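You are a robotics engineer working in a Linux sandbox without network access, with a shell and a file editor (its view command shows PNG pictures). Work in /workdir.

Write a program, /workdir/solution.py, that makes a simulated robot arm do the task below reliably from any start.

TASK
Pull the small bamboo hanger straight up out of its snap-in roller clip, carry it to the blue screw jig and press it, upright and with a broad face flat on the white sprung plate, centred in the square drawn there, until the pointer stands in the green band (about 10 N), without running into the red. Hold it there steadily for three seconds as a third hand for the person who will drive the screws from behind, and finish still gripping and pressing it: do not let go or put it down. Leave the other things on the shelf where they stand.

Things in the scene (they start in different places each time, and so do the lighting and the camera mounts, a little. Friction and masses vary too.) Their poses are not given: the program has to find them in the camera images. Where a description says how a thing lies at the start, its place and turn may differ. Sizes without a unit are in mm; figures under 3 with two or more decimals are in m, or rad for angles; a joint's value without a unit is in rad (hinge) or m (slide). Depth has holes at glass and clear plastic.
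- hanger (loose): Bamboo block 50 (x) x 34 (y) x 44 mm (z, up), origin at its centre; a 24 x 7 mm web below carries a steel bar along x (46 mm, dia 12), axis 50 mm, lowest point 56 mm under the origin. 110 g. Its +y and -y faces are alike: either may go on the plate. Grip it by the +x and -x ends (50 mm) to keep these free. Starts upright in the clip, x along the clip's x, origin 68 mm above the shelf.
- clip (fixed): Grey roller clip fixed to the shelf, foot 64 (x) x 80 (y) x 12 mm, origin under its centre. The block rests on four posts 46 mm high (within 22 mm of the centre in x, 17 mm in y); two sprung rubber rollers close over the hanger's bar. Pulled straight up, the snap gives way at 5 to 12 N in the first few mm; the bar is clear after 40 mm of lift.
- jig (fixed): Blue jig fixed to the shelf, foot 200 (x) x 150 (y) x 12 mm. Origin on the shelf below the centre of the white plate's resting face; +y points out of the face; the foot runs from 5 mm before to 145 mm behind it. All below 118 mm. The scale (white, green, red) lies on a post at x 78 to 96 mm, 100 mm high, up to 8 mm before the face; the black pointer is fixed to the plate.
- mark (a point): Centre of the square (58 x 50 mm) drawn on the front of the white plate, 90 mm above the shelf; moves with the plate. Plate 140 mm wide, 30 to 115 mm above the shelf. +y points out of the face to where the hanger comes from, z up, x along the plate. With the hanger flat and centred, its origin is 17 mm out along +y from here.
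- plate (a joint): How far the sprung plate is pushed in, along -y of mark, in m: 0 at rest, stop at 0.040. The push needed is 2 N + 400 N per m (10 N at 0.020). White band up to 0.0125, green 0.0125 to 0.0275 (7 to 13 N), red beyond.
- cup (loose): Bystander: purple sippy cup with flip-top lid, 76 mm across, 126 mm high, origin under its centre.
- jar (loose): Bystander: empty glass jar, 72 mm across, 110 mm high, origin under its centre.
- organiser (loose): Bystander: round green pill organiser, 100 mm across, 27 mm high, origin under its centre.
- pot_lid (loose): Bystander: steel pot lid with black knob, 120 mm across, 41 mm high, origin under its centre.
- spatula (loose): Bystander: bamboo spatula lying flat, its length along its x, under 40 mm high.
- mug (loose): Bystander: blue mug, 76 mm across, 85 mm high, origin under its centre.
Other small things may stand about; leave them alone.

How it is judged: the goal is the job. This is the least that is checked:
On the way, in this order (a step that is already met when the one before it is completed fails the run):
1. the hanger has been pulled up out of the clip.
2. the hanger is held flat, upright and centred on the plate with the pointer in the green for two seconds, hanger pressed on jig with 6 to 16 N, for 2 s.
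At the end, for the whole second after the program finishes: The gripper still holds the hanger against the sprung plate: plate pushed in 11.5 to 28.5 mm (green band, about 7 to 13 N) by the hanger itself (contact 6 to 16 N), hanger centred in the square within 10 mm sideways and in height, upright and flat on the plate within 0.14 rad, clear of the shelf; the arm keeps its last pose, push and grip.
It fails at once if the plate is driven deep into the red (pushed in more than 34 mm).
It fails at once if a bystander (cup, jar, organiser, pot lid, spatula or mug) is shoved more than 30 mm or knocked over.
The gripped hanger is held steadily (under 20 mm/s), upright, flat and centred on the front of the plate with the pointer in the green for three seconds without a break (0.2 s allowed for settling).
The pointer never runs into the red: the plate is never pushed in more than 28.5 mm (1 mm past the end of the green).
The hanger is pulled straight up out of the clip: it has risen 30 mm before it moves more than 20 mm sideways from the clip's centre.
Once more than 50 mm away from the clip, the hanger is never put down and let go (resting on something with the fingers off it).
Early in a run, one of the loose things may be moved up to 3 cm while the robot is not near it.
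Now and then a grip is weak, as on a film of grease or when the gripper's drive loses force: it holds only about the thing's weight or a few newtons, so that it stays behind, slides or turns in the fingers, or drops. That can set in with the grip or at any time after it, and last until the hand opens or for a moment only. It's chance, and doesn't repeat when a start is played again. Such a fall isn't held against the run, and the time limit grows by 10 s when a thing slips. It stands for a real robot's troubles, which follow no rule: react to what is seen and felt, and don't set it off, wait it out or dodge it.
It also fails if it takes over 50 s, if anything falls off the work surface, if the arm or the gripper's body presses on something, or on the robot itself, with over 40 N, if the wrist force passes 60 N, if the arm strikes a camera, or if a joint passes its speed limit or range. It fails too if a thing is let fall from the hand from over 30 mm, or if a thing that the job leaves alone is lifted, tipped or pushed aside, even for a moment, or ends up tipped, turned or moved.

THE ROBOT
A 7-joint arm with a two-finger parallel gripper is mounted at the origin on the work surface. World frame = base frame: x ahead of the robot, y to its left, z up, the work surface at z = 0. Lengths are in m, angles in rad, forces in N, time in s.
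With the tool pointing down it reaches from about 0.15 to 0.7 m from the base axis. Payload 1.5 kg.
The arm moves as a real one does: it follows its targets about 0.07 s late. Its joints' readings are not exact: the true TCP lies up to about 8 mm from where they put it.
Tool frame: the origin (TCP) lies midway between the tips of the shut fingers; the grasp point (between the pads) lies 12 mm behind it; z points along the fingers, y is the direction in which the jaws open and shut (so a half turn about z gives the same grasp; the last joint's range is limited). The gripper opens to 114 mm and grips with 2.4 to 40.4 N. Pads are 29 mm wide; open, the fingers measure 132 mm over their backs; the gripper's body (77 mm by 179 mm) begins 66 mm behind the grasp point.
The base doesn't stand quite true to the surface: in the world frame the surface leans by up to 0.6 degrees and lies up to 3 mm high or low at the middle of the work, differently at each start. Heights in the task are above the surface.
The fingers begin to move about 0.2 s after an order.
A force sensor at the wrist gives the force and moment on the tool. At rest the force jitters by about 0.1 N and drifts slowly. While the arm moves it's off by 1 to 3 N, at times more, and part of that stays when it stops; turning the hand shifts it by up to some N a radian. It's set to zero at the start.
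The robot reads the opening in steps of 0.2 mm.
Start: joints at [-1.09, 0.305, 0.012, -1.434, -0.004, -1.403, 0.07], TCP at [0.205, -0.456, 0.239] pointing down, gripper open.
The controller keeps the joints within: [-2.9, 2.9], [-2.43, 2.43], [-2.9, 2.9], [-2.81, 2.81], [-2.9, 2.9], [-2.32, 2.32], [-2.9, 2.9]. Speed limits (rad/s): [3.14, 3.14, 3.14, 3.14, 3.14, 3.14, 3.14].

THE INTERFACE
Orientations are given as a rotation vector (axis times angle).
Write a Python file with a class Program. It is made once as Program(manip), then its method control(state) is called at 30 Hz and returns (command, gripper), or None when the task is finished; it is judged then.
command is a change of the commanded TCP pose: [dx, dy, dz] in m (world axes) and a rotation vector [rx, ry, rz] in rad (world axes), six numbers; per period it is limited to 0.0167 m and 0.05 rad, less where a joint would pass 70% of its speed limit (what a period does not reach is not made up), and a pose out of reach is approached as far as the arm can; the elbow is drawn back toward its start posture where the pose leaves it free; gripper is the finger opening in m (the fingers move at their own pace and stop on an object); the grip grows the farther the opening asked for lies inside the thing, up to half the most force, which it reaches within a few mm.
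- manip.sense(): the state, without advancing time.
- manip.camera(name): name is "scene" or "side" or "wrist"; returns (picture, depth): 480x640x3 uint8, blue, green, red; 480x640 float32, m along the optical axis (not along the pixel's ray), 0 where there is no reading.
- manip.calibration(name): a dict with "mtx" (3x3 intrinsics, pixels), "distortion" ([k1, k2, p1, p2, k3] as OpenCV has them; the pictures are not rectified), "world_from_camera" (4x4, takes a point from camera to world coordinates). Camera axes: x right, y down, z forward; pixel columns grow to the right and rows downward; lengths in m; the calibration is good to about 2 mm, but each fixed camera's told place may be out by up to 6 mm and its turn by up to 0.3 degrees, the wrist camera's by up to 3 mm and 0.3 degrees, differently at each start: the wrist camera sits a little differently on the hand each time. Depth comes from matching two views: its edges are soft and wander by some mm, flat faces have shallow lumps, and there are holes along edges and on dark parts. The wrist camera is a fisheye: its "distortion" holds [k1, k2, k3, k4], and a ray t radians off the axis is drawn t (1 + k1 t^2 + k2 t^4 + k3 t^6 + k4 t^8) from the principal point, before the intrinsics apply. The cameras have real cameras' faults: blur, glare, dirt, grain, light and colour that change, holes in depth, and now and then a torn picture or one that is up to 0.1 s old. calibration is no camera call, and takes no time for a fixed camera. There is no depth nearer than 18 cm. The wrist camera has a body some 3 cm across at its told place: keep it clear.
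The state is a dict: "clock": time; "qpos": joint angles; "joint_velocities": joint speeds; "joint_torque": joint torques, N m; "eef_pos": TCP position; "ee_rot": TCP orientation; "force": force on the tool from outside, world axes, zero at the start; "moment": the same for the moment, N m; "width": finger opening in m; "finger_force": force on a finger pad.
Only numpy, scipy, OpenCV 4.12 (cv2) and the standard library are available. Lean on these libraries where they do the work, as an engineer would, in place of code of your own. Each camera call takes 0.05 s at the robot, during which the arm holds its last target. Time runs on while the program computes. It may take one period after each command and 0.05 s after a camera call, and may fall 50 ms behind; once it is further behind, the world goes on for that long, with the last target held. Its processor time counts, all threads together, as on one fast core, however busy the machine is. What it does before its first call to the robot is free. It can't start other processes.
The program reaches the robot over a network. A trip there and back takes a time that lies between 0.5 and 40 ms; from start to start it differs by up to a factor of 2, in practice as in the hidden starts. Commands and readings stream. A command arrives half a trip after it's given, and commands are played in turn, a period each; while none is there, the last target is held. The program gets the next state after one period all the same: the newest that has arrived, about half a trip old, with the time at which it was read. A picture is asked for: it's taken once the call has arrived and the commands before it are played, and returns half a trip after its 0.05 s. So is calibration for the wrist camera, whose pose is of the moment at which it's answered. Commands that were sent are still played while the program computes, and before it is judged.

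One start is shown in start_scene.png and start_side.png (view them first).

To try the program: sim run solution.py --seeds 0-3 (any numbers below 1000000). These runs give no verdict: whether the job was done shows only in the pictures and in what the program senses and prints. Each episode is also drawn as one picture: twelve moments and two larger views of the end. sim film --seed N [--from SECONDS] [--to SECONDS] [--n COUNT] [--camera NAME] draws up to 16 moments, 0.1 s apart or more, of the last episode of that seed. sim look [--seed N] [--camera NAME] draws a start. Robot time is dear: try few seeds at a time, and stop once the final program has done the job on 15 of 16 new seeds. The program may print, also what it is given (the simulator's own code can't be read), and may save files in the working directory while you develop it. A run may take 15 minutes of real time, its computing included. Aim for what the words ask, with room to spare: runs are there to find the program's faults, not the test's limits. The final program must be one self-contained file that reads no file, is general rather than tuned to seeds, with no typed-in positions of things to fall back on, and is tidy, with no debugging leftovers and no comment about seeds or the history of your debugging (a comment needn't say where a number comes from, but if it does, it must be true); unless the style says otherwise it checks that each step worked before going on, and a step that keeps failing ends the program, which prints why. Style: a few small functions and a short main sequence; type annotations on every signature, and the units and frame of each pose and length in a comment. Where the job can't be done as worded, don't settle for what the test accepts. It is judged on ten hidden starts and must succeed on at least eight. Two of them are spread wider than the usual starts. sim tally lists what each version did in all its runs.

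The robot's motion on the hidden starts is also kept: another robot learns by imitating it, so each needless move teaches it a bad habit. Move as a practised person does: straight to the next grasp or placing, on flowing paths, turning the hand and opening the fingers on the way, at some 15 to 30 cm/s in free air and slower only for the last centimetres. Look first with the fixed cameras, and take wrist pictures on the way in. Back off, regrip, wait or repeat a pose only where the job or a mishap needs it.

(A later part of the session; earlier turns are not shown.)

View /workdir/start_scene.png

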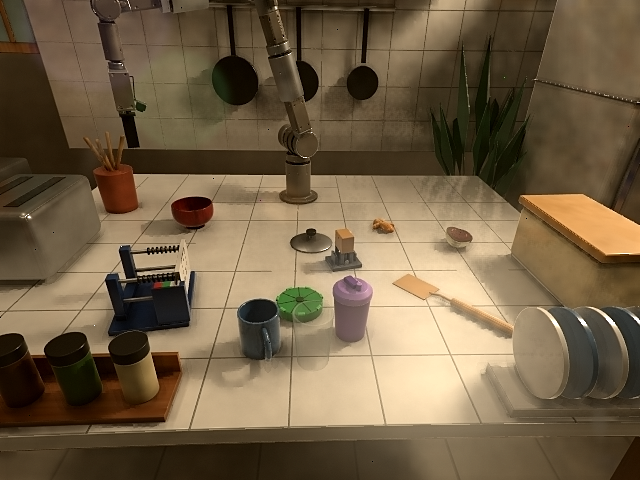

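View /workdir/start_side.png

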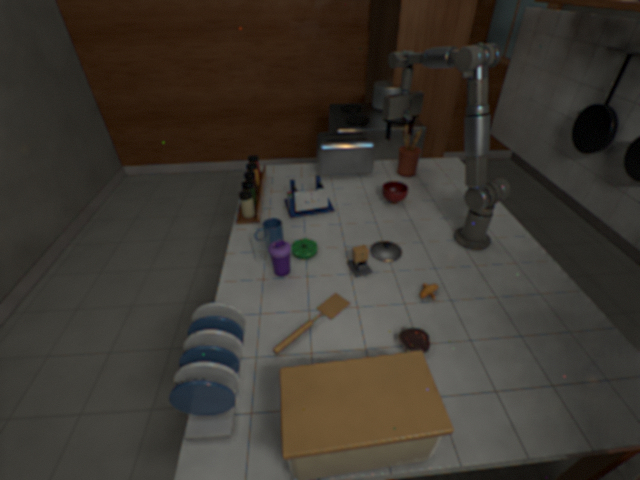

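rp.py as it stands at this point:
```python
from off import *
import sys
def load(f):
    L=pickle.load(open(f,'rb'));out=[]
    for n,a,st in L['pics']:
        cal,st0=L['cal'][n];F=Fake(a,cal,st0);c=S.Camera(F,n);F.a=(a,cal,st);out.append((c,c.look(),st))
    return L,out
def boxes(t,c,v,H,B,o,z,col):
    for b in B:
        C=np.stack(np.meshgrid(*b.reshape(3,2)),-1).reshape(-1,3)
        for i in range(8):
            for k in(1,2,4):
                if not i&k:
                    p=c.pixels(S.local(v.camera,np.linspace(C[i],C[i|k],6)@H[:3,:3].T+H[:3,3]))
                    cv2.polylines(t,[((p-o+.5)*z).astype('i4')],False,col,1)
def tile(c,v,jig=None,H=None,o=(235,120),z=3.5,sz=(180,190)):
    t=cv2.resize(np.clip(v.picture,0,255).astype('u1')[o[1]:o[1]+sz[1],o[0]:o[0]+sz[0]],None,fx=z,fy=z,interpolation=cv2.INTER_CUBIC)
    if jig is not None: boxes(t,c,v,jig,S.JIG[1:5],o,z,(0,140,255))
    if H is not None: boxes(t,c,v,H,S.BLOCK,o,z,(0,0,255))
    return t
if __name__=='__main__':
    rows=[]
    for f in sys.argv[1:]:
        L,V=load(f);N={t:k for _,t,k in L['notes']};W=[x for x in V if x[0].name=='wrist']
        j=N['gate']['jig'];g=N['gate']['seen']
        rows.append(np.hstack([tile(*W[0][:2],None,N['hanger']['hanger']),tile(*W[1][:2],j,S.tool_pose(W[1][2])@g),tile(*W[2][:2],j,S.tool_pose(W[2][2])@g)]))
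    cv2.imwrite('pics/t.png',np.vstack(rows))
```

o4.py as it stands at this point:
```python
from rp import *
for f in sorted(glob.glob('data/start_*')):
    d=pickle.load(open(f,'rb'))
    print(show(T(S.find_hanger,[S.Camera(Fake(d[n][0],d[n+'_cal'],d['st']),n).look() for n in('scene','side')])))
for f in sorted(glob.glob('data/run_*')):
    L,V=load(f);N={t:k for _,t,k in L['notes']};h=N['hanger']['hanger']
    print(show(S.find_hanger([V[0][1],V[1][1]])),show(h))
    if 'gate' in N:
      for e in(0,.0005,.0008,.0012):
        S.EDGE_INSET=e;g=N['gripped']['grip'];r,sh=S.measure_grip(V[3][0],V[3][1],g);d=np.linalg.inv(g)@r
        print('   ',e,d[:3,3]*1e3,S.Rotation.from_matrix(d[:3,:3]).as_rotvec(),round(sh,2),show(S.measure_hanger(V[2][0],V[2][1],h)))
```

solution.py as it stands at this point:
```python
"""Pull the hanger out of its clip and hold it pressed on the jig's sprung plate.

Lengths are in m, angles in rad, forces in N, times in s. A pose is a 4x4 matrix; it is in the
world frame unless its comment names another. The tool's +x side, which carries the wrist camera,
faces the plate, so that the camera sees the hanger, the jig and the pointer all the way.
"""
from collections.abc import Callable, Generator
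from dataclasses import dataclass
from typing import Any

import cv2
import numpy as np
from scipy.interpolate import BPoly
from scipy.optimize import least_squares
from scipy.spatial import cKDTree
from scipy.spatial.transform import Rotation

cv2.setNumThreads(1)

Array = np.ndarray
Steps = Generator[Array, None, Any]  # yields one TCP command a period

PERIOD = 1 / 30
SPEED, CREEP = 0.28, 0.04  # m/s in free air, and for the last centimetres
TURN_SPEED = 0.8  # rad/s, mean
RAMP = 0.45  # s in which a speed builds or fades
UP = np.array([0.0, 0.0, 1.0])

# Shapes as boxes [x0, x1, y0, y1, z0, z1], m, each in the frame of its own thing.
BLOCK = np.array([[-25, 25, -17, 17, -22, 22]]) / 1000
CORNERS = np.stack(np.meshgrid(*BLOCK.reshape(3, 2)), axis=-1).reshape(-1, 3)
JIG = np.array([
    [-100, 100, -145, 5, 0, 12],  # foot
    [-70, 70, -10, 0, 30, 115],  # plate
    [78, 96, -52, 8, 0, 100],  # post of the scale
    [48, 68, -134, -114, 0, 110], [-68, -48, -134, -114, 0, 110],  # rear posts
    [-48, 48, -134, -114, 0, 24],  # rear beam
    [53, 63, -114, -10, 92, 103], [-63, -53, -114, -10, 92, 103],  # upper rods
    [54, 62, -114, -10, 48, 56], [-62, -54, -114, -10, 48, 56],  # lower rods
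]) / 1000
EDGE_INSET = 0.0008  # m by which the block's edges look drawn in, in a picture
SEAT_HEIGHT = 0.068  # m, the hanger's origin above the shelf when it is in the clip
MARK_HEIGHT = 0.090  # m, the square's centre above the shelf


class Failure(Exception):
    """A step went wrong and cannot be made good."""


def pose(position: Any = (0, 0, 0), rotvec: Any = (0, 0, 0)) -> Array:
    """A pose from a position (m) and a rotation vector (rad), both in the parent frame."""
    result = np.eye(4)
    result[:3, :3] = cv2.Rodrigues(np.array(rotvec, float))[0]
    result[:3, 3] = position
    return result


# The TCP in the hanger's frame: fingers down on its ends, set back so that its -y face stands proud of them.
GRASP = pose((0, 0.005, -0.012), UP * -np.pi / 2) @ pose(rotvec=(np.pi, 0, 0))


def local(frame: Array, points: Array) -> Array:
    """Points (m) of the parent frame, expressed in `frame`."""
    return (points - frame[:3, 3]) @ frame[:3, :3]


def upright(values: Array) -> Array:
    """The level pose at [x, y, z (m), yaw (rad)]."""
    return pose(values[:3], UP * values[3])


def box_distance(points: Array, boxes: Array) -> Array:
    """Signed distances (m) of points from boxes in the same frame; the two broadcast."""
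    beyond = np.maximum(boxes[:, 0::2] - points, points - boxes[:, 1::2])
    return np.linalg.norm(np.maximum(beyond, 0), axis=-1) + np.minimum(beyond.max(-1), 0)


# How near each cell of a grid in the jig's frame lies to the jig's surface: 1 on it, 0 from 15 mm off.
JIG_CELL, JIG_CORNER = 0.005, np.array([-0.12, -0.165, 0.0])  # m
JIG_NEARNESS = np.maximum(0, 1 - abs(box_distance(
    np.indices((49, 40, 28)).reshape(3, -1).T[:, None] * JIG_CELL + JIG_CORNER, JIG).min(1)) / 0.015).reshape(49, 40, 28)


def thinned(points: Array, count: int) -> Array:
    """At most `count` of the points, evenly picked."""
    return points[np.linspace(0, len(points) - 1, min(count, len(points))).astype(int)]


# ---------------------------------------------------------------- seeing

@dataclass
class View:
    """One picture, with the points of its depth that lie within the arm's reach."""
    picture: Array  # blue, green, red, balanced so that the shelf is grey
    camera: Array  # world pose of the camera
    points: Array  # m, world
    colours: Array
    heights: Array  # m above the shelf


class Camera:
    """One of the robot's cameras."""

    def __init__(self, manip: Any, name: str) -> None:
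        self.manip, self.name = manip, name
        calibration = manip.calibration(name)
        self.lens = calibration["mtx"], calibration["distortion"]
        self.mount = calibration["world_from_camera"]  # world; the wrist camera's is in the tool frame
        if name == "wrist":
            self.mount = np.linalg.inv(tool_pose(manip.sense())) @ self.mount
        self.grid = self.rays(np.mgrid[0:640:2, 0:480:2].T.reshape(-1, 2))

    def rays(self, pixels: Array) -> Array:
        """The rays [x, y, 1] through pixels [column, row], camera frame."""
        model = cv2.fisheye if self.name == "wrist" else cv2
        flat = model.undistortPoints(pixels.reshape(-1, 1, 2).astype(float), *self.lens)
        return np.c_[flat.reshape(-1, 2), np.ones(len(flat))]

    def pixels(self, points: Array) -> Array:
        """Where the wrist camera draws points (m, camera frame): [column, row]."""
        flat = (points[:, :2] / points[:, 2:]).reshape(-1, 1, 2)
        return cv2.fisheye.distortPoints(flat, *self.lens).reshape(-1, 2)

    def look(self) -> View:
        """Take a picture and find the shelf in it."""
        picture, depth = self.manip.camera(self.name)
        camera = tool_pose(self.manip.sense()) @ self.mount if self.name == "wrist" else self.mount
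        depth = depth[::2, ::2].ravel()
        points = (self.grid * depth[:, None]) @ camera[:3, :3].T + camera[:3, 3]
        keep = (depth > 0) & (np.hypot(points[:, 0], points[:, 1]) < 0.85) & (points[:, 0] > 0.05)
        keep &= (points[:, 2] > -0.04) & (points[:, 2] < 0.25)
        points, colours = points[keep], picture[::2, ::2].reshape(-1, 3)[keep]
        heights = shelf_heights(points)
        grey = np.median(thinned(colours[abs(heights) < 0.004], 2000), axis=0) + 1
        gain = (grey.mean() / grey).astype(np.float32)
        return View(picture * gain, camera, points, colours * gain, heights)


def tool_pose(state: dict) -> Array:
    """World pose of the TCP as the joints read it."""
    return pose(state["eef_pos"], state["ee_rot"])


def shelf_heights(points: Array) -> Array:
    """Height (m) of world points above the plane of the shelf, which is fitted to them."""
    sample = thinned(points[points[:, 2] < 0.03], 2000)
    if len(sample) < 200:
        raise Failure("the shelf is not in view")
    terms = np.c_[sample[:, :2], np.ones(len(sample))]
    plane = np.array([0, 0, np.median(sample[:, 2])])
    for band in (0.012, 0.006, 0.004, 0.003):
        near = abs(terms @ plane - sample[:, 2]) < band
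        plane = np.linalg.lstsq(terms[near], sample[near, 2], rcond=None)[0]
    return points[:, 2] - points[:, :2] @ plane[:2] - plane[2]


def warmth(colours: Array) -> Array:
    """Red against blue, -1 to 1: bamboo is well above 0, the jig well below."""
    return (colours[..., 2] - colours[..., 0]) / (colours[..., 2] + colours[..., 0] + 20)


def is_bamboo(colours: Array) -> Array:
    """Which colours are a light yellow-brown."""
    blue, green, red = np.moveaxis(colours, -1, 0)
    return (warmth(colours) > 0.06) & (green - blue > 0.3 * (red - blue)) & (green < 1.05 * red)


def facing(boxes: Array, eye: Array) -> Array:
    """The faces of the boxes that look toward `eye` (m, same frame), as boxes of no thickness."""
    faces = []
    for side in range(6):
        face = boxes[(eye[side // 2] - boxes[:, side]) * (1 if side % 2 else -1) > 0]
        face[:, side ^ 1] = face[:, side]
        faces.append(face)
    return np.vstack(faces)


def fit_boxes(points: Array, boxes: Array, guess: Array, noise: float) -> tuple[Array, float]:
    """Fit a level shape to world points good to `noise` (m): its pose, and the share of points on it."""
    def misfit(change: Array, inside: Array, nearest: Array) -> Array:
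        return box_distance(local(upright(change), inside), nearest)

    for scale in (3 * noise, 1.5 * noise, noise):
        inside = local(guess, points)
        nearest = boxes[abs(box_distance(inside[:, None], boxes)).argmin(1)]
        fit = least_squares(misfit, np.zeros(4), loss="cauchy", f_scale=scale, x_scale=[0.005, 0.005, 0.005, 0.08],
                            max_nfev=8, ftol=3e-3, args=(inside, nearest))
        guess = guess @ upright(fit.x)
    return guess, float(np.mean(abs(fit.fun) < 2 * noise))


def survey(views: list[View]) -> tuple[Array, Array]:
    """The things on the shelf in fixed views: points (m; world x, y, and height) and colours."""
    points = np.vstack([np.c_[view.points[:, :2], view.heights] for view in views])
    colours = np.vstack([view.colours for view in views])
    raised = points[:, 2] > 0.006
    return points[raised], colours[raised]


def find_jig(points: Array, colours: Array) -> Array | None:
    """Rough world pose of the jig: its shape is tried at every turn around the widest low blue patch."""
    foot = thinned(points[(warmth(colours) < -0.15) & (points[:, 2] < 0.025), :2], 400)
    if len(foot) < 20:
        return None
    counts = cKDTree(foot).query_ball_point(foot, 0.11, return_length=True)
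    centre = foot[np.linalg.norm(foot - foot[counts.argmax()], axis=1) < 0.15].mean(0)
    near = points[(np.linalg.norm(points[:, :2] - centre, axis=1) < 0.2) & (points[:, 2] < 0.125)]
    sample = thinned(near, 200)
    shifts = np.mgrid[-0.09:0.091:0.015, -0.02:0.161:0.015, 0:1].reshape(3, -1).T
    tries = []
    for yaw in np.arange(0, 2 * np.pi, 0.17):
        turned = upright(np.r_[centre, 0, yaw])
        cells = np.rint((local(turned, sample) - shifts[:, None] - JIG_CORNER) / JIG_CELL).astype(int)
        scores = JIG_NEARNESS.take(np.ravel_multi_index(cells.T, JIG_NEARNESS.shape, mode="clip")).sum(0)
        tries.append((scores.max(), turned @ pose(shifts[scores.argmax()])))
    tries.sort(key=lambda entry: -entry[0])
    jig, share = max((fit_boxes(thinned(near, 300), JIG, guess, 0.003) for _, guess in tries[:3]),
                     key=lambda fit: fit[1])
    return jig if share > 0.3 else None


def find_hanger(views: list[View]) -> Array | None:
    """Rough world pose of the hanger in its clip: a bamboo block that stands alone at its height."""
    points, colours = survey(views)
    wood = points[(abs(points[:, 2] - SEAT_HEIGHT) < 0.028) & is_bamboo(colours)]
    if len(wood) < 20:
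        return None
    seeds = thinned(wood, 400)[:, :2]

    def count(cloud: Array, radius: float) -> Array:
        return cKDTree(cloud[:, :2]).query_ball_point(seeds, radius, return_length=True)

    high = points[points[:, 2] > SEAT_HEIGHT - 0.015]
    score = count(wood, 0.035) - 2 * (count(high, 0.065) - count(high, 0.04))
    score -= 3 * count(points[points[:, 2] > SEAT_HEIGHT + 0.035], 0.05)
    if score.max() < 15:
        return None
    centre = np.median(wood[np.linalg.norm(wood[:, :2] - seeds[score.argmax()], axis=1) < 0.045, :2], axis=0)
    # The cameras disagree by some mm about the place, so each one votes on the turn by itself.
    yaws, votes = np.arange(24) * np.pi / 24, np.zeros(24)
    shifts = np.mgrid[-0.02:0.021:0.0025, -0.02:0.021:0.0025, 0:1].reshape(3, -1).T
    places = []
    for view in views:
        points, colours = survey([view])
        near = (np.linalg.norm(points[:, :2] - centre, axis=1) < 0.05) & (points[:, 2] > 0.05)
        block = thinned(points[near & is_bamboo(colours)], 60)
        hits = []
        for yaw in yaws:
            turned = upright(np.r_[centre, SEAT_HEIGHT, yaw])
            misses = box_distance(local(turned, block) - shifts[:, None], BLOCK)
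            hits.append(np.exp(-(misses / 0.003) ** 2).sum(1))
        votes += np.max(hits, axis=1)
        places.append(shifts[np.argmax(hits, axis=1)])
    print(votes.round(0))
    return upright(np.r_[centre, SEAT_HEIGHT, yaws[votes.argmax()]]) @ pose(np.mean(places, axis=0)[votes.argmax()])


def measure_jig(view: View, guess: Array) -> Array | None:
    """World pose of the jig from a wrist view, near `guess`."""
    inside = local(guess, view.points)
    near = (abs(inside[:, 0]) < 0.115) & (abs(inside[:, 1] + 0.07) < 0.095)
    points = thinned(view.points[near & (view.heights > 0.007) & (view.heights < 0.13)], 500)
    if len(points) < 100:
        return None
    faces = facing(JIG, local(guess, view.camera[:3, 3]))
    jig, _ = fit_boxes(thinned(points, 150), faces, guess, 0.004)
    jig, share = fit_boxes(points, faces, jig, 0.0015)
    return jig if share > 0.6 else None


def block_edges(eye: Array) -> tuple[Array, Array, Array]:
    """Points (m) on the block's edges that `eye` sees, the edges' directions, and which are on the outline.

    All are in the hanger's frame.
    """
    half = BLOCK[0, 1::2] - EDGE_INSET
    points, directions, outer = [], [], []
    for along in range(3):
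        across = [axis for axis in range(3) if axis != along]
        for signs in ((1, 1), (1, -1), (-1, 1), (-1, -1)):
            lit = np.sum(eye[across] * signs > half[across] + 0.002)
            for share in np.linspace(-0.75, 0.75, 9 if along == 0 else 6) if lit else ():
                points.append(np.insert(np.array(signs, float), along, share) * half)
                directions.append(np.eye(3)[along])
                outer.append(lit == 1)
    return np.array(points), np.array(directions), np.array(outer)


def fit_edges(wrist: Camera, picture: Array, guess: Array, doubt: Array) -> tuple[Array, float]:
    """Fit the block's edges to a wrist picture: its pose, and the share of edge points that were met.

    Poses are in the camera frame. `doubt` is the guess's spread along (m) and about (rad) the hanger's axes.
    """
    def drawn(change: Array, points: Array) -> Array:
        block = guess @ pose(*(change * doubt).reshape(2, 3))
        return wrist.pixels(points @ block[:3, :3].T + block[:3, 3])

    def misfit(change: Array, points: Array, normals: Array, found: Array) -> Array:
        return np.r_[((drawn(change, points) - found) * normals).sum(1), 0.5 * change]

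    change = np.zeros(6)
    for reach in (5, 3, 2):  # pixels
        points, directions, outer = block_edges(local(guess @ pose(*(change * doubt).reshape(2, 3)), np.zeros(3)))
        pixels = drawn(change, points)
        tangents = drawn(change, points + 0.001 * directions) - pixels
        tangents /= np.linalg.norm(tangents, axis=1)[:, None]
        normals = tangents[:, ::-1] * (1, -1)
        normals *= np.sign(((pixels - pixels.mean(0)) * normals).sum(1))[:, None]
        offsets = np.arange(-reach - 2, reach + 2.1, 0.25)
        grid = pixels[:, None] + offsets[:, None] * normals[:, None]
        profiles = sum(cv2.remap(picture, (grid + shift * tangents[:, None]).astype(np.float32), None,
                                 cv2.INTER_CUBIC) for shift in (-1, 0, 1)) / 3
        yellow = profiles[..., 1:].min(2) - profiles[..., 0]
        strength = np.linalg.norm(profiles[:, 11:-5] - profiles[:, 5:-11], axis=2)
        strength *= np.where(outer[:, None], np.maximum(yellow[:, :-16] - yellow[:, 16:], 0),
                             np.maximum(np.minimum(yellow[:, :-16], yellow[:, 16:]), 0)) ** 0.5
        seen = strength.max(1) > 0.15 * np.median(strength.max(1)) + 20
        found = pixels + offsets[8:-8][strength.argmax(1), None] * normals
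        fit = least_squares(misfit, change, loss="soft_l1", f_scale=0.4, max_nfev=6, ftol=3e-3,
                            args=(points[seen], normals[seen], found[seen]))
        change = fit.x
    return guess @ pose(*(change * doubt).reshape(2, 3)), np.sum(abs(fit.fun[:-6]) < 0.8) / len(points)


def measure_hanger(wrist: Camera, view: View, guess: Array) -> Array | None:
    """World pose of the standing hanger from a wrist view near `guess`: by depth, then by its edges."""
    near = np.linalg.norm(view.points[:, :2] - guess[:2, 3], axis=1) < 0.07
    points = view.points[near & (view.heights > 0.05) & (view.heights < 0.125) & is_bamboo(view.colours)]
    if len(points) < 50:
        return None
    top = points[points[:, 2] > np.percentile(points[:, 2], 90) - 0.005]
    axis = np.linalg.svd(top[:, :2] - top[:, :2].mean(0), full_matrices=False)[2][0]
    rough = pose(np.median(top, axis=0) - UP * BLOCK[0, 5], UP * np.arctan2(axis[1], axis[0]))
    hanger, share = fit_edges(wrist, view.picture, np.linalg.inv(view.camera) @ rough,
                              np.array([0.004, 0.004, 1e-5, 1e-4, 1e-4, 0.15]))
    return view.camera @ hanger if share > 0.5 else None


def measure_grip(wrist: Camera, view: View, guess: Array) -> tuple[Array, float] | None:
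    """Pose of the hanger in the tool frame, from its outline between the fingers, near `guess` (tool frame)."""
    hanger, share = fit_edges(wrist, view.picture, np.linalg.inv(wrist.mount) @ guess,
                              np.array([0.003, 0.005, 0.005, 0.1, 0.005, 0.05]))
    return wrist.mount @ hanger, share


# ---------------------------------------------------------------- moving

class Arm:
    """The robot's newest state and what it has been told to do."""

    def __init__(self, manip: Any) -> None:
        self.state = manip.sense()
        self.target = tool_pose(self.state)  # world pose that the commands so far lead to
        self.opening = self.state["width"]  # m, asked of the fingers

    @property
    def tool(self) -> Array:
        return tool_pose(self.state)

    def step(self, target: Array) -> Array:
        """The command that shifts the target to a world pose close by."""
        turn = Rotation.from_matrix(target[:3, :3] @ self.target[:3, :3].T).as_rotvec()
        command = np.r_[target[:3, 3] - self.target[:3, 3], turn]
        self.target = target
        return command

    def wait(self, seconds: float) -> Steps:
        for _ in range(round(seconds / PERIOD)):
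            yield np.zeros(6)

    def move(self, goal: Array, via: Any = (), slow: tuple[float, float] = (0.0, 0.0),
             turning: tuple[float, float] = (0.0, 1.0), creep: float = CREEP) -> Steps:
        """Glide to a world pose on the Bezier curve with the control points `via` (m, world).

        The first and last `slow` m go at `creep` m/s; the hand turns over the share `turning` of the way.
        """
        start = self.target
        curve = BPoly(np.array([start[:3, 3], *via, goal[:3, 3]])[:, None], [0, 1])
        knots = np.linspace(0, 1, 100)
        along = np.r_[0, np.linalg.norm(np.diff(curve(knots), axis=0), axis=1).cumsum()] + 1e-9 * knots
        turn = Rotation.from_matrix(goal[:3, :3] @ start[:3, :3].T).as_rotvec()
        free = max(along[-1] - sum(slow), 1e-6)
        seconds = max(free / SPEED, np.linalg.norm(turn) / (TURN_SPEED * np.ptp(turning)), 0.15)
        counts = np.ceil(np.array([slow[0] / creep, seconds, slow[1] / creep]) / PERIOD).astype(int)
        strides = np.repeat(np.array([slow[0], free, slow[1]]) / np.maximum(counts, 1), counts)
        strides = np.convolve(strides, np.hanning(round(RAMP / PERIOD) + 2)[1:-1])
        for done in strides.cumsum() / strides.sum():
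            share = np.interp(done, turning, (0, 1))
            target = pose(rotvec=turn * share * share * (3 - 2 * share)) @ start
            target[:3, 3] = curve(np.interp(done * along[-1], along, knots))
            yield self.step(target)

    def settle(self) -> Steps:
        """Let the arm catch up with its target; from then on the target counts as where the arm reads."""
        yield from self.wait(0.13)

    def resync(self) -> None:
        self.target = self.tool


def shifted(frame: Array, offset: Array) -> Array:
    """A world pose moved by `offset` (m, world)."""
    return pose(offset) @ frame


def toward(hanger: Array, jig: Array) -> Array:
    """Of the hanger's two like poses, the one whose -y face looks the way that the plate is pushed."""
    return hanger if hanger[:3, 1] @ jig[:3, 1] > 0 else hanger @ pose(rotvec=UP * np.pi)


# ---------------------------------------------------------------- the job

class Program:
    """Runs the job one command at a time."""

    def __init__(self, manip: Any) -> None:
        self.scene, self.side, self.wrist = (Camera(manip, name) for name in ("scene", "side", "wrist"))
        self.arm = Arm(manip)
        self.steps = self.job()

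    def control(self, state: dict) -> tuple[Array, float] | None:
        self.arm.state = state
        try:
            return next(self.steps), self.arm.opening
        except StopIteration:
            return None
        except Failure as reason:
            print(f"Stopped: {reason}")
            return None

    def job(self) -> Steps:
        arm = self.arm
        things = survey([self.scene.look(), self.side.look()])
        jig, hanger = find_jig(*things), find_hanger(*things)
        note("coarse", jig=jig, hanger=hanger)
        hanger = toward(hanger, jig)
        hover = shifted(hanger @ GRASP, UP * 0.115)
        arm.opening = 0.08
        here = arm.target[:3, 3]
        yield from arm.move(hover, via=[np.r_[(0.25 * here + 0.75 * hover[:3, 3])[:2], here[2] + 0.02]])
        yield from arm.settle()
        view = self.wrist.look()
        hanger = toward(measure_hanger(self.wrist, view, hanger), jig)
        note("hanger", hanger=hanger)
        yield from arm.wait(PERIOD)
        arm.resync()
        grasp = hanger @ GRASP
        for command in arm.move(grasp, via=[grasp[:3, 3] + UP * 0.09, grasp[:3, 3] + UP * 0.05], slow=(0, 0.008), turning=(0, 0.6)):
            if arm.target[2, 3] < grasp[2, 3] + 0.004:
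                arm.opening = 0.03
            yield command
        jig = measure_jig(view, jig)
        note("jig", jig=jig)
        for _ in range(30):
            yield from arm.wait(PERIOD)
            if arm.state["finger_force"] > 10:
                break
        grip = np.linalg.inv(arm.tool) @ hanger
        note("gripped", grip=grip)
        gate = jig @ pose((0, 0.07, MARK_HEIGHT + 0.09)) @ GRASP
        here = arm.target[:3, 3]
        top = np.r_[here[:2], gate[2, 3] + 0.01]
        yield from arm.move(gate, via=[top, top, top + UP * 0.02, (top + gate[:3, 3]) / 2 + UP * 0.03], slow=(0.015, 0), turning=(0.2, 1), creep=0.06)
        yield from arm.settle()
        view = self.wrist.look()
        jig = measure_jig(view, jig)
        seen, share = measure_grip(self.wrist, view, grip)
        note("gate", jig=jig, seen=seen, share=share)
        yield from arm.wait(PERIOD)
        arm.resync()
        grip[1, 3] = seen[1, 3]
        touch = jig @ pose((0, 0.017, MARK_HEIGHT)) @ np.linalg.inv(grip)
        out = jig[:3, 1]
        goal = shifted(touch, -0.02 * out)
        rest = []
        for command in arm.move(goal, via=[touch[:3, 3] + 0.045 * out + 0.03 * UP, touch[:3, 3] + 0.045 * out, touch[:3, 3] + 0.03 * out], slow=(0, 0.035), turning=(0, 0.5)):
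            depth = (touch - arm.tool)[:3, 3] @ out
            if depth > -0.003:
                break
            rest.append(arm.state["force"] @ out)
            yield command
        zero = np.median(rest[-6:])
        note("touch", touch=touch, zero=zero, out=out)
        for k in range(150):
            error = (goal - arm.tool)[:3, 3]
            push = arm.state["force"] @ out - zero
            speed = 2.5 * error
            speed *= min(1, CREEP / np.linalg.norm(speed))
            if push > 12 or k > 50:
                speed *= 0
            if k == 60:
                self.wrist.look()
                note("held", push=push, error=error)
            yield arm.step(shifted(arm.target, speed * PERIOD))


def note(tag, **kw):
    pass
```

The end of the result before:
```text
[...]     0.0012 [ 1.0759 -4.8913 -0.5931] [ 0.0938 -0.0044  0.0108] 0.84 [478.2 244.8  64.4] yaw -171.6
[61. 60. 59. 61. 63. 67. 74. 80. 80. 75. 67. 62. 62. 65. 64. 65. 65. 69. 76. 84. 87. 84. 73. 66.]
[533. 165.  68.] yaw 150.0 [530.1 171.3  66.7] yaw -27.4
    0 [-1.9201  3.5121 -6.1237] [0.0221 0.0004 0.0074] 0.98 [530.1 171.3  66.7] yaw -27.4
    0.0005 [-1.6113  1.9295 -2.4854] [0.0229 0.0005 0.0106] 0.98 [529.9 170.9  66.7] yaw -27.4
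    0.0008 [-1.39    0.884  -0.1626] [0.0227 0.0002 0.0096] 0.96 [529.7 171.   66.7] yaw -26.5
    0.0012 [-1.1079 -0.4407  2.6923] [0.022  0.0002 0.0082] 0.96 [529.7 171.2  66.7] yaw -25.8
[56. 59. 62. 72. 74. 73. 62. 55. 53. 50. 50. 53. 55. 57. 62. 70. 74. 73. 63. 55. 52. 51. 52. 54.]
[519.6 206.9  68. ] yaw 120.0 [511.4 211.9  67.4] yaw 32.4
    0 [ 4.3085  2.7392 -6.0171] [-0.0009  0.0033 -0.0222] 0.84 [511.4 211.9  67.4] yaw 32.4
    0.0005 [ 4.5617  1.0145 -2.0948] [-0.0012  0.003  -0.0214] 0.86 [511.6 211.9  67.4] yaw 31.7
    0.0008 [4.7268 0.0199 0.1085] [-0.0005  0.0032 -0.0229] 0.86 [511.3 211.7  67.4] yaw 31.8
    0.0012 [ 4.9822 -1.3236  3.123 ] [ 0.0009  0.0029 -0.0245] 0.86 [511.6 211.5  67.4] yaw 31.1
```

```bash
cd /workdir; python3 - <<'E'
s=open('solution.py').read()
s=s.replace('''        """Where the wrist camera draws points (m, camera frame): [column, row]."""
        flat = (points[:, :2] / points[:, 2:]).reshape(-1, 1, 2)
        return cv2.fisheye.distortPoints(flat, *self.lens).reshape(-1, 2)
''','''        """Where points (m, camera frame) are drawn: [column, row]."""
        model = cv2.fisheye if self.name == "wrist" else cv2
        return model.projectPoints(points.reshape(-1, 1, 3), np.zeros(3), np.zeros(3), *self.lens)[0][:, 0]
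''').replace("    print(votes.round(0))\n","")
open('solution.py','w').write(s)
E
cat > o4.py <<'E'
from rp import *
D=[]
for f in sorted(glob.glob('data/start_*')):
    d=pickle.load(open(f,'rb'));C=[S.Camera(Fake(d[n][0],d[n+'_cal'],d['st']),n) for n in('scene','side')]
    D.append([(c,c.look()) for c in C])
for f in sorted(glob.glob('data/run_*')):
    L,V=load(f);D.append([x[:2] for x in V[:2]])
def match(c,v,H):
    px=c.pixels(S.local(v.camera,S.CORNERS@H[:3,:3].T+H[:3,3]));lo=(px.mean(0)-24).astype(int)
    crop=v.picture[lo[1]:lo[1]+48,lo[0]:lo[0]+48];y=cv2.resize(np.maximum(crop[...,1:].min(2)-crop[...,0],0),None,fx=3,fy=3)
    t=np.zeros((144,144),'f4');cv2.fillConvexPoly(t,cv2.convexHull(((px-lo+.5)*3).astype('i4')),1);t=cv2.GaussianBlur(t,(0,0),3)[15:-15,15:-15]
    return cv2.matchTemplate(y,t,cv2.TM_CCOEFF_NORMED).max()
for V in D:
    h=S.find_hanger([x[1] for x in V]);print(show(h))
    for a in(0,np.pi/2):
        H=h@S.pose(rotvec=(0,0,a))
        print('   ',[round(S.fit_edges(c,v.picture,np.linalg.inv(v.camera)@H,np.array([.008,.008,.006,1e-4,1e-4,.05]))[1],2) for c,v in V],[round(match(c,v,H),3) for c,v in V])
E
OMP_NUM_THREADS=1 python3 o4.py
```

```text
[527.3 127.5  68. ] yaw 150.0
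    [np.float64(0.83), np.float64(0.86)] [np.float32(0.934), np.float32(0.947)]
    [np.float64(0.41), np.float64(0.43)] [np.float32(0.836), np.float32(0.914)]
[512.8 204.4  68. ] yaw 30.0
    [np.float64(0.95), np.float64(0.92)] [np.float32(0.932), np.float32(0.943)]
    [np.float64(0.38), np.float64(0.43)] [np.float32(0.873), np.float32(0.85)]
[512.1 137.9  68. ] yaw 150.0
    [np.float64(0.92), np.float64(0.76)] [np.float32(0.93), np.float32(0.96)]
    [np.float64(0.38), np.float64(0.25)] [np.float32(0.792), np.float32(0.928)]
[482.2 241.9  68. ] yaw 7.5
    [np.float64(0.9), np.float64(0.65)] [np.float32(0.704), np.float32(0.952)]
    [np.float64(0.44), np.float64(0.49)] [np.float32(0.567), np.float32(0.91)]
[533. 165.  68.] yaw 150.0
    [np.float64(0.89), np.float64(0.62)] [np.float32(0.899), np.float32(0.946)]
    [np.float64(0.51), np.float64(0.48)] [np.float32(0.773), np.float32(0.889)]
[519.6 206.9  68. ] yaw 120.0
    [np.float64(0.35), np.float64(0.35)] [np.float32(0.835), np.float32(0.847)]
    [np.float64(0.95), np.float64(0.89)] [np.float32(0.894), np.float32(0.941)]
```

```bash
cd /workdir; python3 - <<'E'
s=open('solution.py').read()
head=s[:s.index('# ---------------------------------------------------------------- moving')]
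a=head.index("    centre = np.median(wood[");b=head.index('def measure_jig')
head=head[:a]+'''    block = wood[np.linalg.norm(wood[:, :2] - seeds[score.argmax()], axis=1) < 0.045]
    centre = [*np.median(block[:, :2], axis=0), SEAT_HEIGHT]
    rough, _ = max((fit_boxes(block, BLOCK, pose(centre, UP * yaw), 0.002) for yaw in (0, np.pi / 4)),
                   key=lambda fit: fit[1])
    # Soft depth cannot tell the block's length from its width; its edges in the pictures can.
    doubt = np.array([0.008, 0.008, 0.006, 1e-4, 1e-4, 0.08])
    return max((rough, rough @ pose(rotvec=UP * np.pi / 2)),
               key=lambda guess: sum(fit_edges(view, guess, doubt)[1] for view in views))


'''+head[b:]
head=head.replace("    camera: Array  # world pose of the camera\n","    camera: Array  # world pose of the camera\n    pixels: Callable[[Array], Array]  # draws points of the camera frame\n")
head=head.replace("View(picture * gain, camera, points","View(picture * gain, camera, self.pixels, points")
a=head.index("def fit_edges")
head=head[:a]+'''def edge_offsets(picture: Array, pixels: Array, normals: Array, outer: Array, reach: int) -> Array:
    """How many pixels along each outward normal the bamboo's edge lies; NaN where none is within reach."""
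    offsets = np.arange(-reach - 2, reach + 2.1, 0.25)
    grid = pixels[:, None] + offsets[:, None] * normals[:, None]
    sideways = normals[:, None, ::-1] * (1, -1)
    profiles = np.mean([cv2.remap(picture, (grid + shift * sideways).astype(np.float32), None, cv2.INTER_CUBIC)
                        for shift in (-1, 0, 1)], axis=0)
    yellow = profiles[..., 1:].min(2) - profiles[..., 0]
    within, beyond = yellow[:, :-16], yellow[:, 16:]
    likely = np.where(outer[:, None], within - beyond, np.minimum(within, beyond))
    strength = np.linalg.norm(profiles[:, 11:-5] - profiles[:, 5:-11], axis=2) * np.sqrt(likely.clip(0))
    clear = strength.max(1) > 0.15 * np.median(strength.max(1)) + 20
    return np.where(clear, offsets[8:-8][strength.argmax(1)], np.nan)


def fit_edges(view: View, guess: Array, doubt: Array, ceiling: float = -1.0) -> tuple[Array, float]:
    """Fit the block's edges to a picture: its world pose, and the share of its edges that were met.

    `doubt` is the guess's spread along (m) and about (rad) the hanger's axes. Edges on the hanger's
    -y side of `ceiling` (m, hanger frame) are taken to be hidden.
    """
    start = np.linalg.inv(view.camera) @ guess

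    def moved(change: Array) -> Array:
        return pose(*(change * doubt).reshape(2, 3))

    def drawn(change: Array, points: Array) -> Array:
        block = start @ moved(change)
        return view.pixels(points @ block[:3, :3].T + block[:3, 3])

    def misfit(change: Array, points: Array, normals: Array, found: Array) -> Array:
        return np.r_[((drawn(change, points) - found) * normals).sum(1), 0.5 * change]

    change = np.zeros(6)
    for reach in (5, 3, 2):
        edges = block_edges(local(start @ moved(change), np.zeros(3)))
        points, directions, outer = (part[edges[0][:, 1] > ceiling] for part in edges)
        pixels = drawn(change, points)
        normals = (drawn(change, points + 0.001 * directions) - pixels)[:, ::-1] * (1, -1)
        normals /= np.linalg.norm(normals, axis=1)[:, None]
        normals *= np.sign(((pixels - drawn(change, np.zeros((1, 3)))) * normals).sum(1))[:, None]
        offsets = edge_offsets(view.picture, pixels, normals, outer, reach)
        seen = ~np.isnan(offsets)
        if seen.sum() < 8:
            return guess, 0.0
        fit = least_squares(misfit, change, loss="soft_l1", f_scale=0.4, max_nfev=6, ftol=3e-3,
                            args=(points[seen], normals[seen], (pixels + offsets[:, None] * normals)[seen]))
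        change = fit.x
    return guess @ moved(change), np.sum(abs(fit.fun[:-6]) < 0.8) / len(points)


def measure_hanger(view: View, guess: Array) -> Array | None:
    """World pose of the standing hanger from a wrist view near `guess`: by depth, then by its edges."""
    near = np.linalg.norm(view.points[:, :2] - guess[:2, 3], axis=1) < 0.07
    points = view.points[near & (view.heights > 0.07) & (view.heights < 0.125) & is_bamboo(view.colours)]
    if len(points) < 40:
        return None
    top = points[points[:, 2] > np.percentile(points[:, 2], 90) - 0.005]
    axis = np.linalg.svd(top[:, :2] - top[:, :2].mean(0), full_matrices=False)[2][0]
    rough = pose(np.median(top, axis=0) - UP * BLOCK[0, 5], UP * np.arctan2(axis[1], axis[0]))
    hanger, share = fit_edges(view, rough, np.array([0.004, 0.004, 1e-5, 1e-4, 1e-4, 0.1]))
    note("mh", share=share, rough=rough)
    return hanger if share > 0.5 else None


def measure_held(view: View, guess: Array) -> Array | None:
    """World pose of the hanger between the fingers, where it may have slid or turned from `guess`."""
    doubt = np.array([0.003, 0.005, 0.006, 0.12, 0.005, 0.03])
    best, best_share = None, 0.55
    for sunk, turn in ((0, 0), (0.012, 0), (0.006, 0.2), (0.006, -0.2), (0.025, 0), (0.02, 0.3), (0.02, -0.3),
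                       (-0.012, 0), (0.01, 0.5), (0.01, -0.5)):
        hanger, share = fit_edges(view, guess @ pose(-UP * sunk, (turn, 0, 0)), doubt)
        note("held?", share=share, d=np.linalg.inv(guess) @ hanger)
        if share > best_share:
            best, best_share = hanger, share + 0.05
        if best_share > 0.8:
            break
    return best


def read_pointer(view: View, jig: Array) -> float | None:
    """How far (m) the plate is pushed in, read from the pointer against the green and red bands."""
    pitch = 0.0005  # m between samples; they run along the scale's top in the jig's frame
    strip = np.mgrid[0.083:0.094:0.002, 0.0:-0.055:-pitch, 0.1:0.2].reshape(3, 6, -1).T
    pixels = view.pixels(local(np.linalg.inv(jig) @ view.camera, strip.reshape(-1, 3)))
    colours = cv2.remap(view.picture, pixels.reshape(-1, 6, 2).astype(np.float32), None, cv2.INTER_CUBIC).mean(1)
    redness = (colours[:, 2] - colours[:, 1]) / (colours[:, 2] + colours[:, 1] + 20)
    bands = np.repeat([-1.0, 1.0], np.rint(np.array([0.015, 0.0125]) / pitch).astype(int))
    match = np.correlate(redness.clip(-0.15, 0.15), bands) / len(bands)
    light = np.log(colours.max(1).clip(0) + 10)
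    dip = np.minimum(light[:-16], light[16:]) - light[8:-8]
    note("pointer", match=match.max(), dip=dip.max(), at=match.argmax() * pitch)
    if match.max() < 0.05 or dip.max() < 0.15:
        return None
    return GREEN[0] + (dip.argmax() + 8 - match.argmax()) * pitch


'''
head=head.replace("SEAT_HEIGHT = ","GREEN = (0.0125, 0.0275)  # m, the plate's travel with the pointer in the green\nSEAT_HEIGHT = ",1)
head=head.replace("GRASP = pose((0, 0.005, -0.012)","GRASP = pose((0, 0.005, -0.017)")
head=head.replace('''class Failure(Exception):''','''class Slip(Exception):
    """The hanger is no longer held as it must be."""


class Failure(Exception):''')
head=head.replace("from collections.abc","from collections import deque\nfrom collections.abc")
head=head.replace("RAMP = ","LAG = 0.11  # s from giving a target until the arm reads there\nRAMP = ",1)
open('solution.py','w').write(head+'''# ---------------------------------------------------------------- moving

class Arm:
    """The robot's newest state, and where it is meant to be.

    The arm sticks and gives by some mm, so a trim on the commands steers its readings onto the plan.
    """

    def __init__(self, manip: Any) -> None:
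        self.state = manip.sense()
        self.plan = self.tool  # world pose meant for the TCP
        self.stride = np.zeros(3)  # m, world: the plan's last step
        self.trail = deque([(self.state["clock"], *self.plan[:3, 3])], maxlen=12)  # s, and m in the world
        self.steering = True
        self.opening = self.state["width"]  # m, asked of the fingers

    @property
    def tool(self) -> Array:
        """World pose of the TCP."""
        return tool_pose(self.state)

    def step(self, plan: Array) -> Array:
        """The command that moves the plan on to a world pose close by."""
        clocks, *path = np.transpose(self.trail)
        due = np.array([np.interp(self.state["clock"] - LAG - PERIOD, clocks, axis) for axis in path])
        trim = 0.09 * (due - self.state["eef_pos"]).clip(-0.008, 0.008) * self.steering
        turn = Rotation.from_matrix(plan[:3, :3] @ self.plan[:3, :3].T).as_rotvec()
        self.stride, self.plan = plan[:3, 3] - self.plan[:3, 3], plan
        self.trail.append((self.state["clock"], *plan[:3, 3]))
        return np.r_[self.stride + trim, turn]

    def wait(self, seconds: float) -> Steps:
        """Stay in place."""
        for _ in range(round(seconds / PERIOD)):
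            yield self.step(self.plan)

    def brake(self) -> Steps:
        """Come smoothly to rest from a move that was broken off."""
        while np.linalg.norm(self.stride) > 0.0004:
            yield self.step(pose(0.7 * self.stride) @ self.plan)

    def move(self, goal: Array, via: Any = (), speed: float = SPEED, slow: tuple[float, float] = (0.0, 0.0),
             turning: tuple[float, float] = (0.0, 1.0)) -> Steps:
        """Glide at `speed` (m/s) to a world pose on the Bezier curve with the control points `via` (m, world).

        The first and the last `slow` m are crept; the hand turns over the share `turning` of the way.
        """
        start = self.plan
        curve = BPoly(np.array([start[:3, 3], *via, goal[:3, 3]])[:, None], [0, 1])
        knots = np.linspace(0, 1, 100)
        along = np.r_[0, np.linalg.norm(np.diff(curve(knots), axis=0), axis=1).cumsum()] + 1e-9 * knots
        turn = Rotation.from_matrix(goal[:3, :3] @ start[:3, :3].T).as_rotvec()
        free = max(along[-1] - sum(slow), 1e-6)
        seconds = max(free / speed, np.linalg.norm(turn) / (TURN_SPEED * np.ptp(turning)), 0.1)
        counts = np.ceil(np.array([slow[0] / CREEP, seconds, slow[1] / CREEP]) / PERIOD).astype(int)
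        strides = np.repeat(np.array([slow[0], free, slow[1]]) / np.maximum(counts, 1), counts)
        strides = np.convolve(strides, np.hanning(round(RAMP / PERIOD) + 2)[1:-1])
        for done in strides.cumsum() / strides.sum():
            share = np.interp(done, turning, (0, 1))
            plan = pose(rotvec=turn * share * share * (3 - 2 * share)) @ start
            plan[:3, 3] = curve(np.interp(done * along[-1], along, knots))
            yield self.step(plan)


def toward(hanger: Array, jig: Array) -> Array:
    """Of the hanger's two like world poses, the one whose -y face looks the way the plate is pushed."""
    return hanger if hanger[:3, 1] @ jig[:3, 1] > 0 else hanger @ pose(rotvec=UP * np.pi)


def finger_gap(grip: Array) -> float:
    """How far (m) the hanger's -y face stands proud of the fingers; `grip` is its pose in the tool frame."""
    edges = np.array([[x, 0, z] for x in (-0.0145, 0.0145) for z in (0, -0.06)])  # m, tool frame
    corners = local(grip, edges)
    for tip, root in (corners[:2], corners[2:]):  # only what is below the plate's top can touch it
        root[:] = tip + (root - tip) * np.clip((0.025 - tip[2]) / max(root[2] - tip[2], 1e-6), 0, 1)
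    return corners[:, 1].min() - BLOCK[0, 2]


# ---------------------------------------------------------------- the job

class Program:
    """Runs the job, one command at a time."""

    def __init__(self, manip: Any) -> None:
        self.scene, self.side, self.wrist = (Camera(manip, name) for name in ("scene", "side", "wrist"))
        self.arm = Arm(manip)
        self.jig = np.eye(4)  # world pose
        self.seat = np.eye(4)  # world pose of the hanger in its clip
        self.grip = np.linalg.inv(GRASP)  # pose of the hanger in the tool frame
        self.steps = self.job()

    def control(self, state: dict) -> tuple[Array, float] | None:
        """The next TCP command and finger opening, or None at the end."""
        self.arm.state = state
        try:
            return next(self.steps), self.arm.opening
        except StopIteration:
            return None
        except Failure as reason:
            print(f"Stopped: {reason}.")
            return None

    def job(self) -> Steps:
        """The main sequence; after a slip it starts over with a fresh grip."""
        self.look_around()
        for _ in range(4):
            try:
                yield from self.grasp()
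                yield from self.carry()
                yield from self.press()
                yield from self.hold()
                return
            except Slip as slip:
                print(f"Slip: {slip}.")
                yield from self.recover()
        raise Failure("the hanger keeps slipping")

    def look_around(self) -> None:
        """Find the jig and the hanger with the fixed cameras."""
        for _ in range(3):
            views = [self.scene.look(), self.side.look()]
            jig, hanger = find_jig(*survey(views)), find_hanger(views)
            if jig is not None and hanger is not None:
                self.jig, self.seat = jig, toward(hanger, jig)
                note("coarse", jig=jig, hanger=self.seat)
                return
        raise Failure(f"the {'jig' if jig is None else 'hanger'} is not to be seen")

    def glance(self, measure: Callable[[View], Any]) -> Generator[Array, None, Any]:
        """What `measure` makes of a wrist view taken at rest; a bad picture is taken again. None if all are."""
        for _ in range(3):
            yield from self.arm.wait(0.1)
            result = measure(self.wrist.look())
            if result is not None:
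                return result
        return None

    def holding(self) -> bool:
        """Whether the fingers are shut on something of the hanger's length."""
        return self.arm.opening == SHUT and self.arm.state["width"] > 0.046

    def watched(self, steps: Steps) -> Steps:
        """Pass on the steps for as long as the hanger is gripped firmly."""
        weak = 0
        for command in steps:
            yield command
            weak = weak + 1 if self.arm.state["finger_force"] < FIRM else 0
            if not self.holding():
                raise Slip("the hanger has left the fingers")
            if weak * PERIOD > 0.5:
                raise Slip("the grip has lost its force")

    def grasp(self) -> Steps:
        """Reach over the hanger, measure it, and close the fingers on its ends."""
        arm = self.arm
        hover = pose(UP * HOVER) @ self.seat @ GRASP
        here, there = arm.plan[:3, 3], hover[:3, 3]
        arm.opening, arm.steering = OPEN, True
        yield from arm.move(hover, via=[np.r_[(0.25 * here + 0.75 * there)[:2], max(here[2], there[2])]])
        hanger = yield from self.glance(lambda view: measure_hanger(view, self.seat))
        if hanger is None:
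            raise Failure("the hanger is not in its clip")
        self.seat = toward(hanger, self.jig)
        note("hanger", hanger=self.seat)
        yield from self.close_on(self.seat, GRASP)

    def close_on(self, hanger: Array, grasp: Array) -> Steps:
        """Slide the fingers onto the hanger (world pose) until the TCP is at `grasp` in its frame, and shut them."""
        arm, goal = self.arm, hanger @ grasp
        spot, back = goal[:3, 3], -goal[:3, 2]
        rest = arm.state["force"]
        for command in arm.move(goal, via=[spot + 0.09 * back, spot + 0.05 * back], speed=0.22,
                                slow=(0, 0.004), turning=(0, 0.6)):
            if np.linalg.norm(arm.plan[:3, 3] - spot) < 0.003:
                arm.opening = SHUT
            yield command
            if (arm.state["force"] - rest) @ back > 10:
                raise Slip("the fingers met something on the way in")
        for _ in range(30):
            arm.steering = arm.state["width"] > 0.062
            if arm.state["finger_force"] > FIRM:
                break
            yield from arm.wait(PERIOD)
        if not self.holding() or arm.state["width"] > 0.054 or arm.state["finger_force"] < FIRM:
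            raise Slip("the fingers did not shut firmly on the hanger")
        self.grip = np.linalg.inv(arm.tool) @ hanger
        self.grip[1, 3] = 0
        note("gripped", grip=self.grip, w=arm.state["width"])

    def carry(self) -> Steps:
        """Pull the hanger straight up and swing it, above all that stands about, to just before the plate."""
        arm = self.arm
        gate = self.jig @ pose((0, 0.075, CARRY_HEIGHT)) @ np.linalg.inv(self.grip)
        start = arm.plan[:3, 3]
        top = np.r_[start[:2], gate[2, 3]]
        via = [top - 0.02 * UP, top, top + 0.03 * UP, (top + gate[:3, 3]) / 2 + 0.03 * UP]
        for command in self.watched(arm.move(gate, via, slow=(0.008, 0), turning=(0.2, 1))):
            arm.steering = arm.plan[2, 3] > start[2] + 0.05
            yield command

    def regard_grip(self, view: View) -> Array | None:
        """Pose of the hanger in the tool frame, as a wrist view shows it."""
        tool = view.camera @ np.linalg.inv(self.wrist.mount)
        hanger = measure_held(view, tool @ self.grip)
        return None if hanger is None else np.linalg.inv(tool) @ hanger

    def press(self) -> Steps:
        """Measure the jig and the grip, then lay the hanger on the square and push the plate to mid green."""
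        arm = self.arm

        def measure(view: View) -> tuple[Array, Array] | None:
            jig, grip = measure_jig(view, self.jig), self.regard_grip(view)
            return None if jig is None or grip is None else (jig, grip)

        found = yield from self.watched(self.glance(measure))
        if found is None:
            raise Slip("the hanger and the jig cannot be made out")
        self.jig, self.grip = found
        note("gate", jig=self.jig, seen=self.grip, gap=finger_gap(self.grip))
        if finger_gap(self.grip) < 0.003:
            raise Slip("the fingers would meet the plate before the hanger")
        touch = self.jig @ pose((0, -BLOCK[0, 2], MARK_HEIGHT)) @ np.linalg.inv(self.grip)
        out, spot = self.jig[:3, 1], touch[:3, 3]
        via = [spot + 0.05 * out + 0.02 * UP, spot + 0.05 * out, spot + 0.035 * out]
        idle = [arm.state["force"] @ out]

        def steps() -> Steps:
            yield from arm.move(pose(-np.mean(GREEN) * out) @ touch, via, 0.2, (0, 0.032), (0, 0.5))
            yield from arm.wait(0.4)

        for command in self.watched(steps()):
            yield command
            if (arm.state["eef_pos"] - spot) @ out > 0.01:
                idle.append(arm.state["force"] @ out)
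            self.push = arm.state["force"] @ out - np.median(idle)
            if self.push > 11:
                break
        arm.steering = False
        note("pressed", push=self.push, zero=np.median(idle), err=local(touch, arm.state["eef_pos"]))

    def hold(self) -> Steps:
        """Check the pointer and keep still for the three seconds, watching for the hanger to give way."""
        arm, out = self.arm, self.jig[:3, 1]

        def measure(view: View) -> float | None:
            tool = view.camera @ np.linalg.inv(self.wrist.mount)
            hanger, share = fit_edges(view, tool @ self.grip, np.array([0.002, 0.005, 1e-4, 1e-4, 1e-4, 0.02]), -0.005)
            note("inhold", share=share, d=np.linalg.inv(tool @ self.grip) @ hanger)
            return read_pointer(view, self.jig)

        travel = yield from self.watched(self.glance(measure))
        note("travel", travel=travel, f=arm.state["force"] @ out)
        yield from self.watched(arm.wait(3.3))
        travel = yield from self.watched(self.glance(measure))
        note("travel", travel=travel, f=arm.state["force"] @ out)

    def recover(self) -> Steps:
        raise Failure("slip")
        yield


def note(tag, **kw):
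    pass
''')
s=open('solution.py').read()
s=s.replace("GREEN = (","""HOVER = 0.12  # m above the grasp from which the hanger is measured
CARRY_HEIGHT = 0.19  # m above the shelf: the hanger's bar then clears the tallest bystander
OPEN, SHUT = 0.078, 0.03  # m, finger openings; SHUT lies well inside the hanger for the full grip
FIRM = 14.0  # N on a pad
GREEN = (""",1)
open('solution.py','w').write(s)
E
cat solution.py devtail.py > dev.py; sim run dev.py --seeds 5-12 | grep -v drawn
```

```text
seed 5: stopped at 0.02 s: the program stopped with an error, or used up its computing time (0.02 s)
  peaks (forces smoothed over 0.04 s; joint_speed as a share of its limit): {'wrist_N': 0.04, 'joint_speed': 0.0}
  printed:
    Traceback (most recent call last):
      File "/workdir/dev.py", line 673, in control
        _LOG['states'].append(dict(st,cmd=s.arm.target[:3,3].copy(),opening=s.arm.opening))
                                          ^^^^^^^^^^^^
    AttributeError: 'Arm' object has no attribute 'target'
seed 6: stopped at 0.02 s: the program stopped with an error, or used up its computing time (0.02 s)
  peaks (forces smoothed over 0.04 s; joint_speed as a share of its limit): {'wrist_N': 0.08, 'joint_speed': 0.0}
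  printed:
    Traceback (most recent call last):
      File "/workdir/dev.py", line 673, in control
        _LOG['states'].append(dict(st,cmd=s.arm.target[:3,3].copy(),opening=s.arm.opening))
                                          ^^^^^^^^^^^^
    AttributeError: 'Arm' object has no attribute 'target'
seed 7: stopped at 0.25 s: the program stopped with an error, or used up its computing time (0.25 s, 0.23 s of it while the program computed)
  peaks (forces smoothed over 0.04 s; joint_speed as a share of its limit): {'wrist_N': 0.36, 'joint_speed': 0.01}
  printed:
    Traceback (most recent call last):
      File "/workdir/dev.py", line 673, in control
        _LOG['states'].append(dict(st,cmd=s.arm.target[:3,3].copy(),opening=s.arm.opening))
                                          ^^^^^^^^^^^^
    AttributeError: 'Arm' object has no attribute 'target'
seed 8: stopped at 0.32 s: the program stopped with an error, or used up its computing time (0.32 s, 0.28 s of it while the program computed)
  peaks (forces smoothed over 0.04 s; joint_speed as a share of its limit): {'wrist_N': 0.11, 'joint_speed': 0.0}
  printed:
    Traceback (most recent call last):
      File "/workdir/dev.py", line 673, in control
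        _LOG['states'].append(dict(st,cmd=s.arm.target[:3,3].copy(),opening=s.arm.opening))
                                          ^^^^^^^^^^^^
    AttributeError: 'Arm' object has no attribute 'target'
seed 9: stopped at 0.37 s: the program stopped with an error, or used up its computing time (0.37 s, 0.33 s of it while the program computed)
  peaks (forces smoothed over 0.04 s; joint_speed as a share of its limit): {'wrist_N': 0.37, 'joint_speed': 0.01}
  printed:
    Traceback (most recent call last):
      File "/workdir/dev.py", line 673, in control
        _LOG['states'].append(dict(st,cmd=s.arm.target[:3,3].copy(),opening=s.arm.opening))
                                          ^^^^^^^^^^^^
    AttributeError: 'Arm' object has no attribute 'target'
seed 10: stopped at 0.02 s: the program stopped with an error, or used up its computing time (0.02 s)
  peaks (forces smoothed over 0.04 s; joint_speed as a share of its limit): {'wrist_N': 0.01, 'joint_speed': 0.0}
  printed:
    Traceback (most recent call last):
      File "/workdir/dev.py", line 673, in control
        _LOG['states'].append(dict(st,cmd=s.arm.target[:3,3].copy(),opening=s.arm.opening))
                                          ^^^^^^^^^^^^
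    AttributeError: 'Arm' object has no attribute 'target'
seed 11: stopped at 0.02 s: the program stopped with an error, or used up its computing time (0.02 s)
  peaks (forces smoothed over 0.04 s; joint_speed as a share of its limit): {'wrist_N': 0.02, 'joint_speed': 0.0}
  printed:
    Traceback (most recent call last):
      File "/workdir/dev.py", line 673, in control
        _LOG['states'].append(dict(st,cmd=s.arm.target[:3,3].copy(),opening=s.arm.opening))
                                          ^^^^^^^^^^^^
    AttributeError: 'Arm' object has no attribute 'target'
seed 12: stopped at 0.02 s: the program stopped with an error, or used up its computing time (0.02 s)
  peaks (forces smoothed over 0.04 s; joint_speed as a share of its limit): {'wrist_N': 0.01, 'joint_speed': 0.0}
  printed:
    Traceback (most recent call last):
      File "/workdir/dev.py", line 673, in control
        _LOG['states'].append(dict(st,cmd=s.arm.target[:3,3].copy(),opening=s.arm.opening))
                                          ^^^^^^^^^^^^
    AttributeError: 'Arm' object has no attribute 'target'
8 run
```

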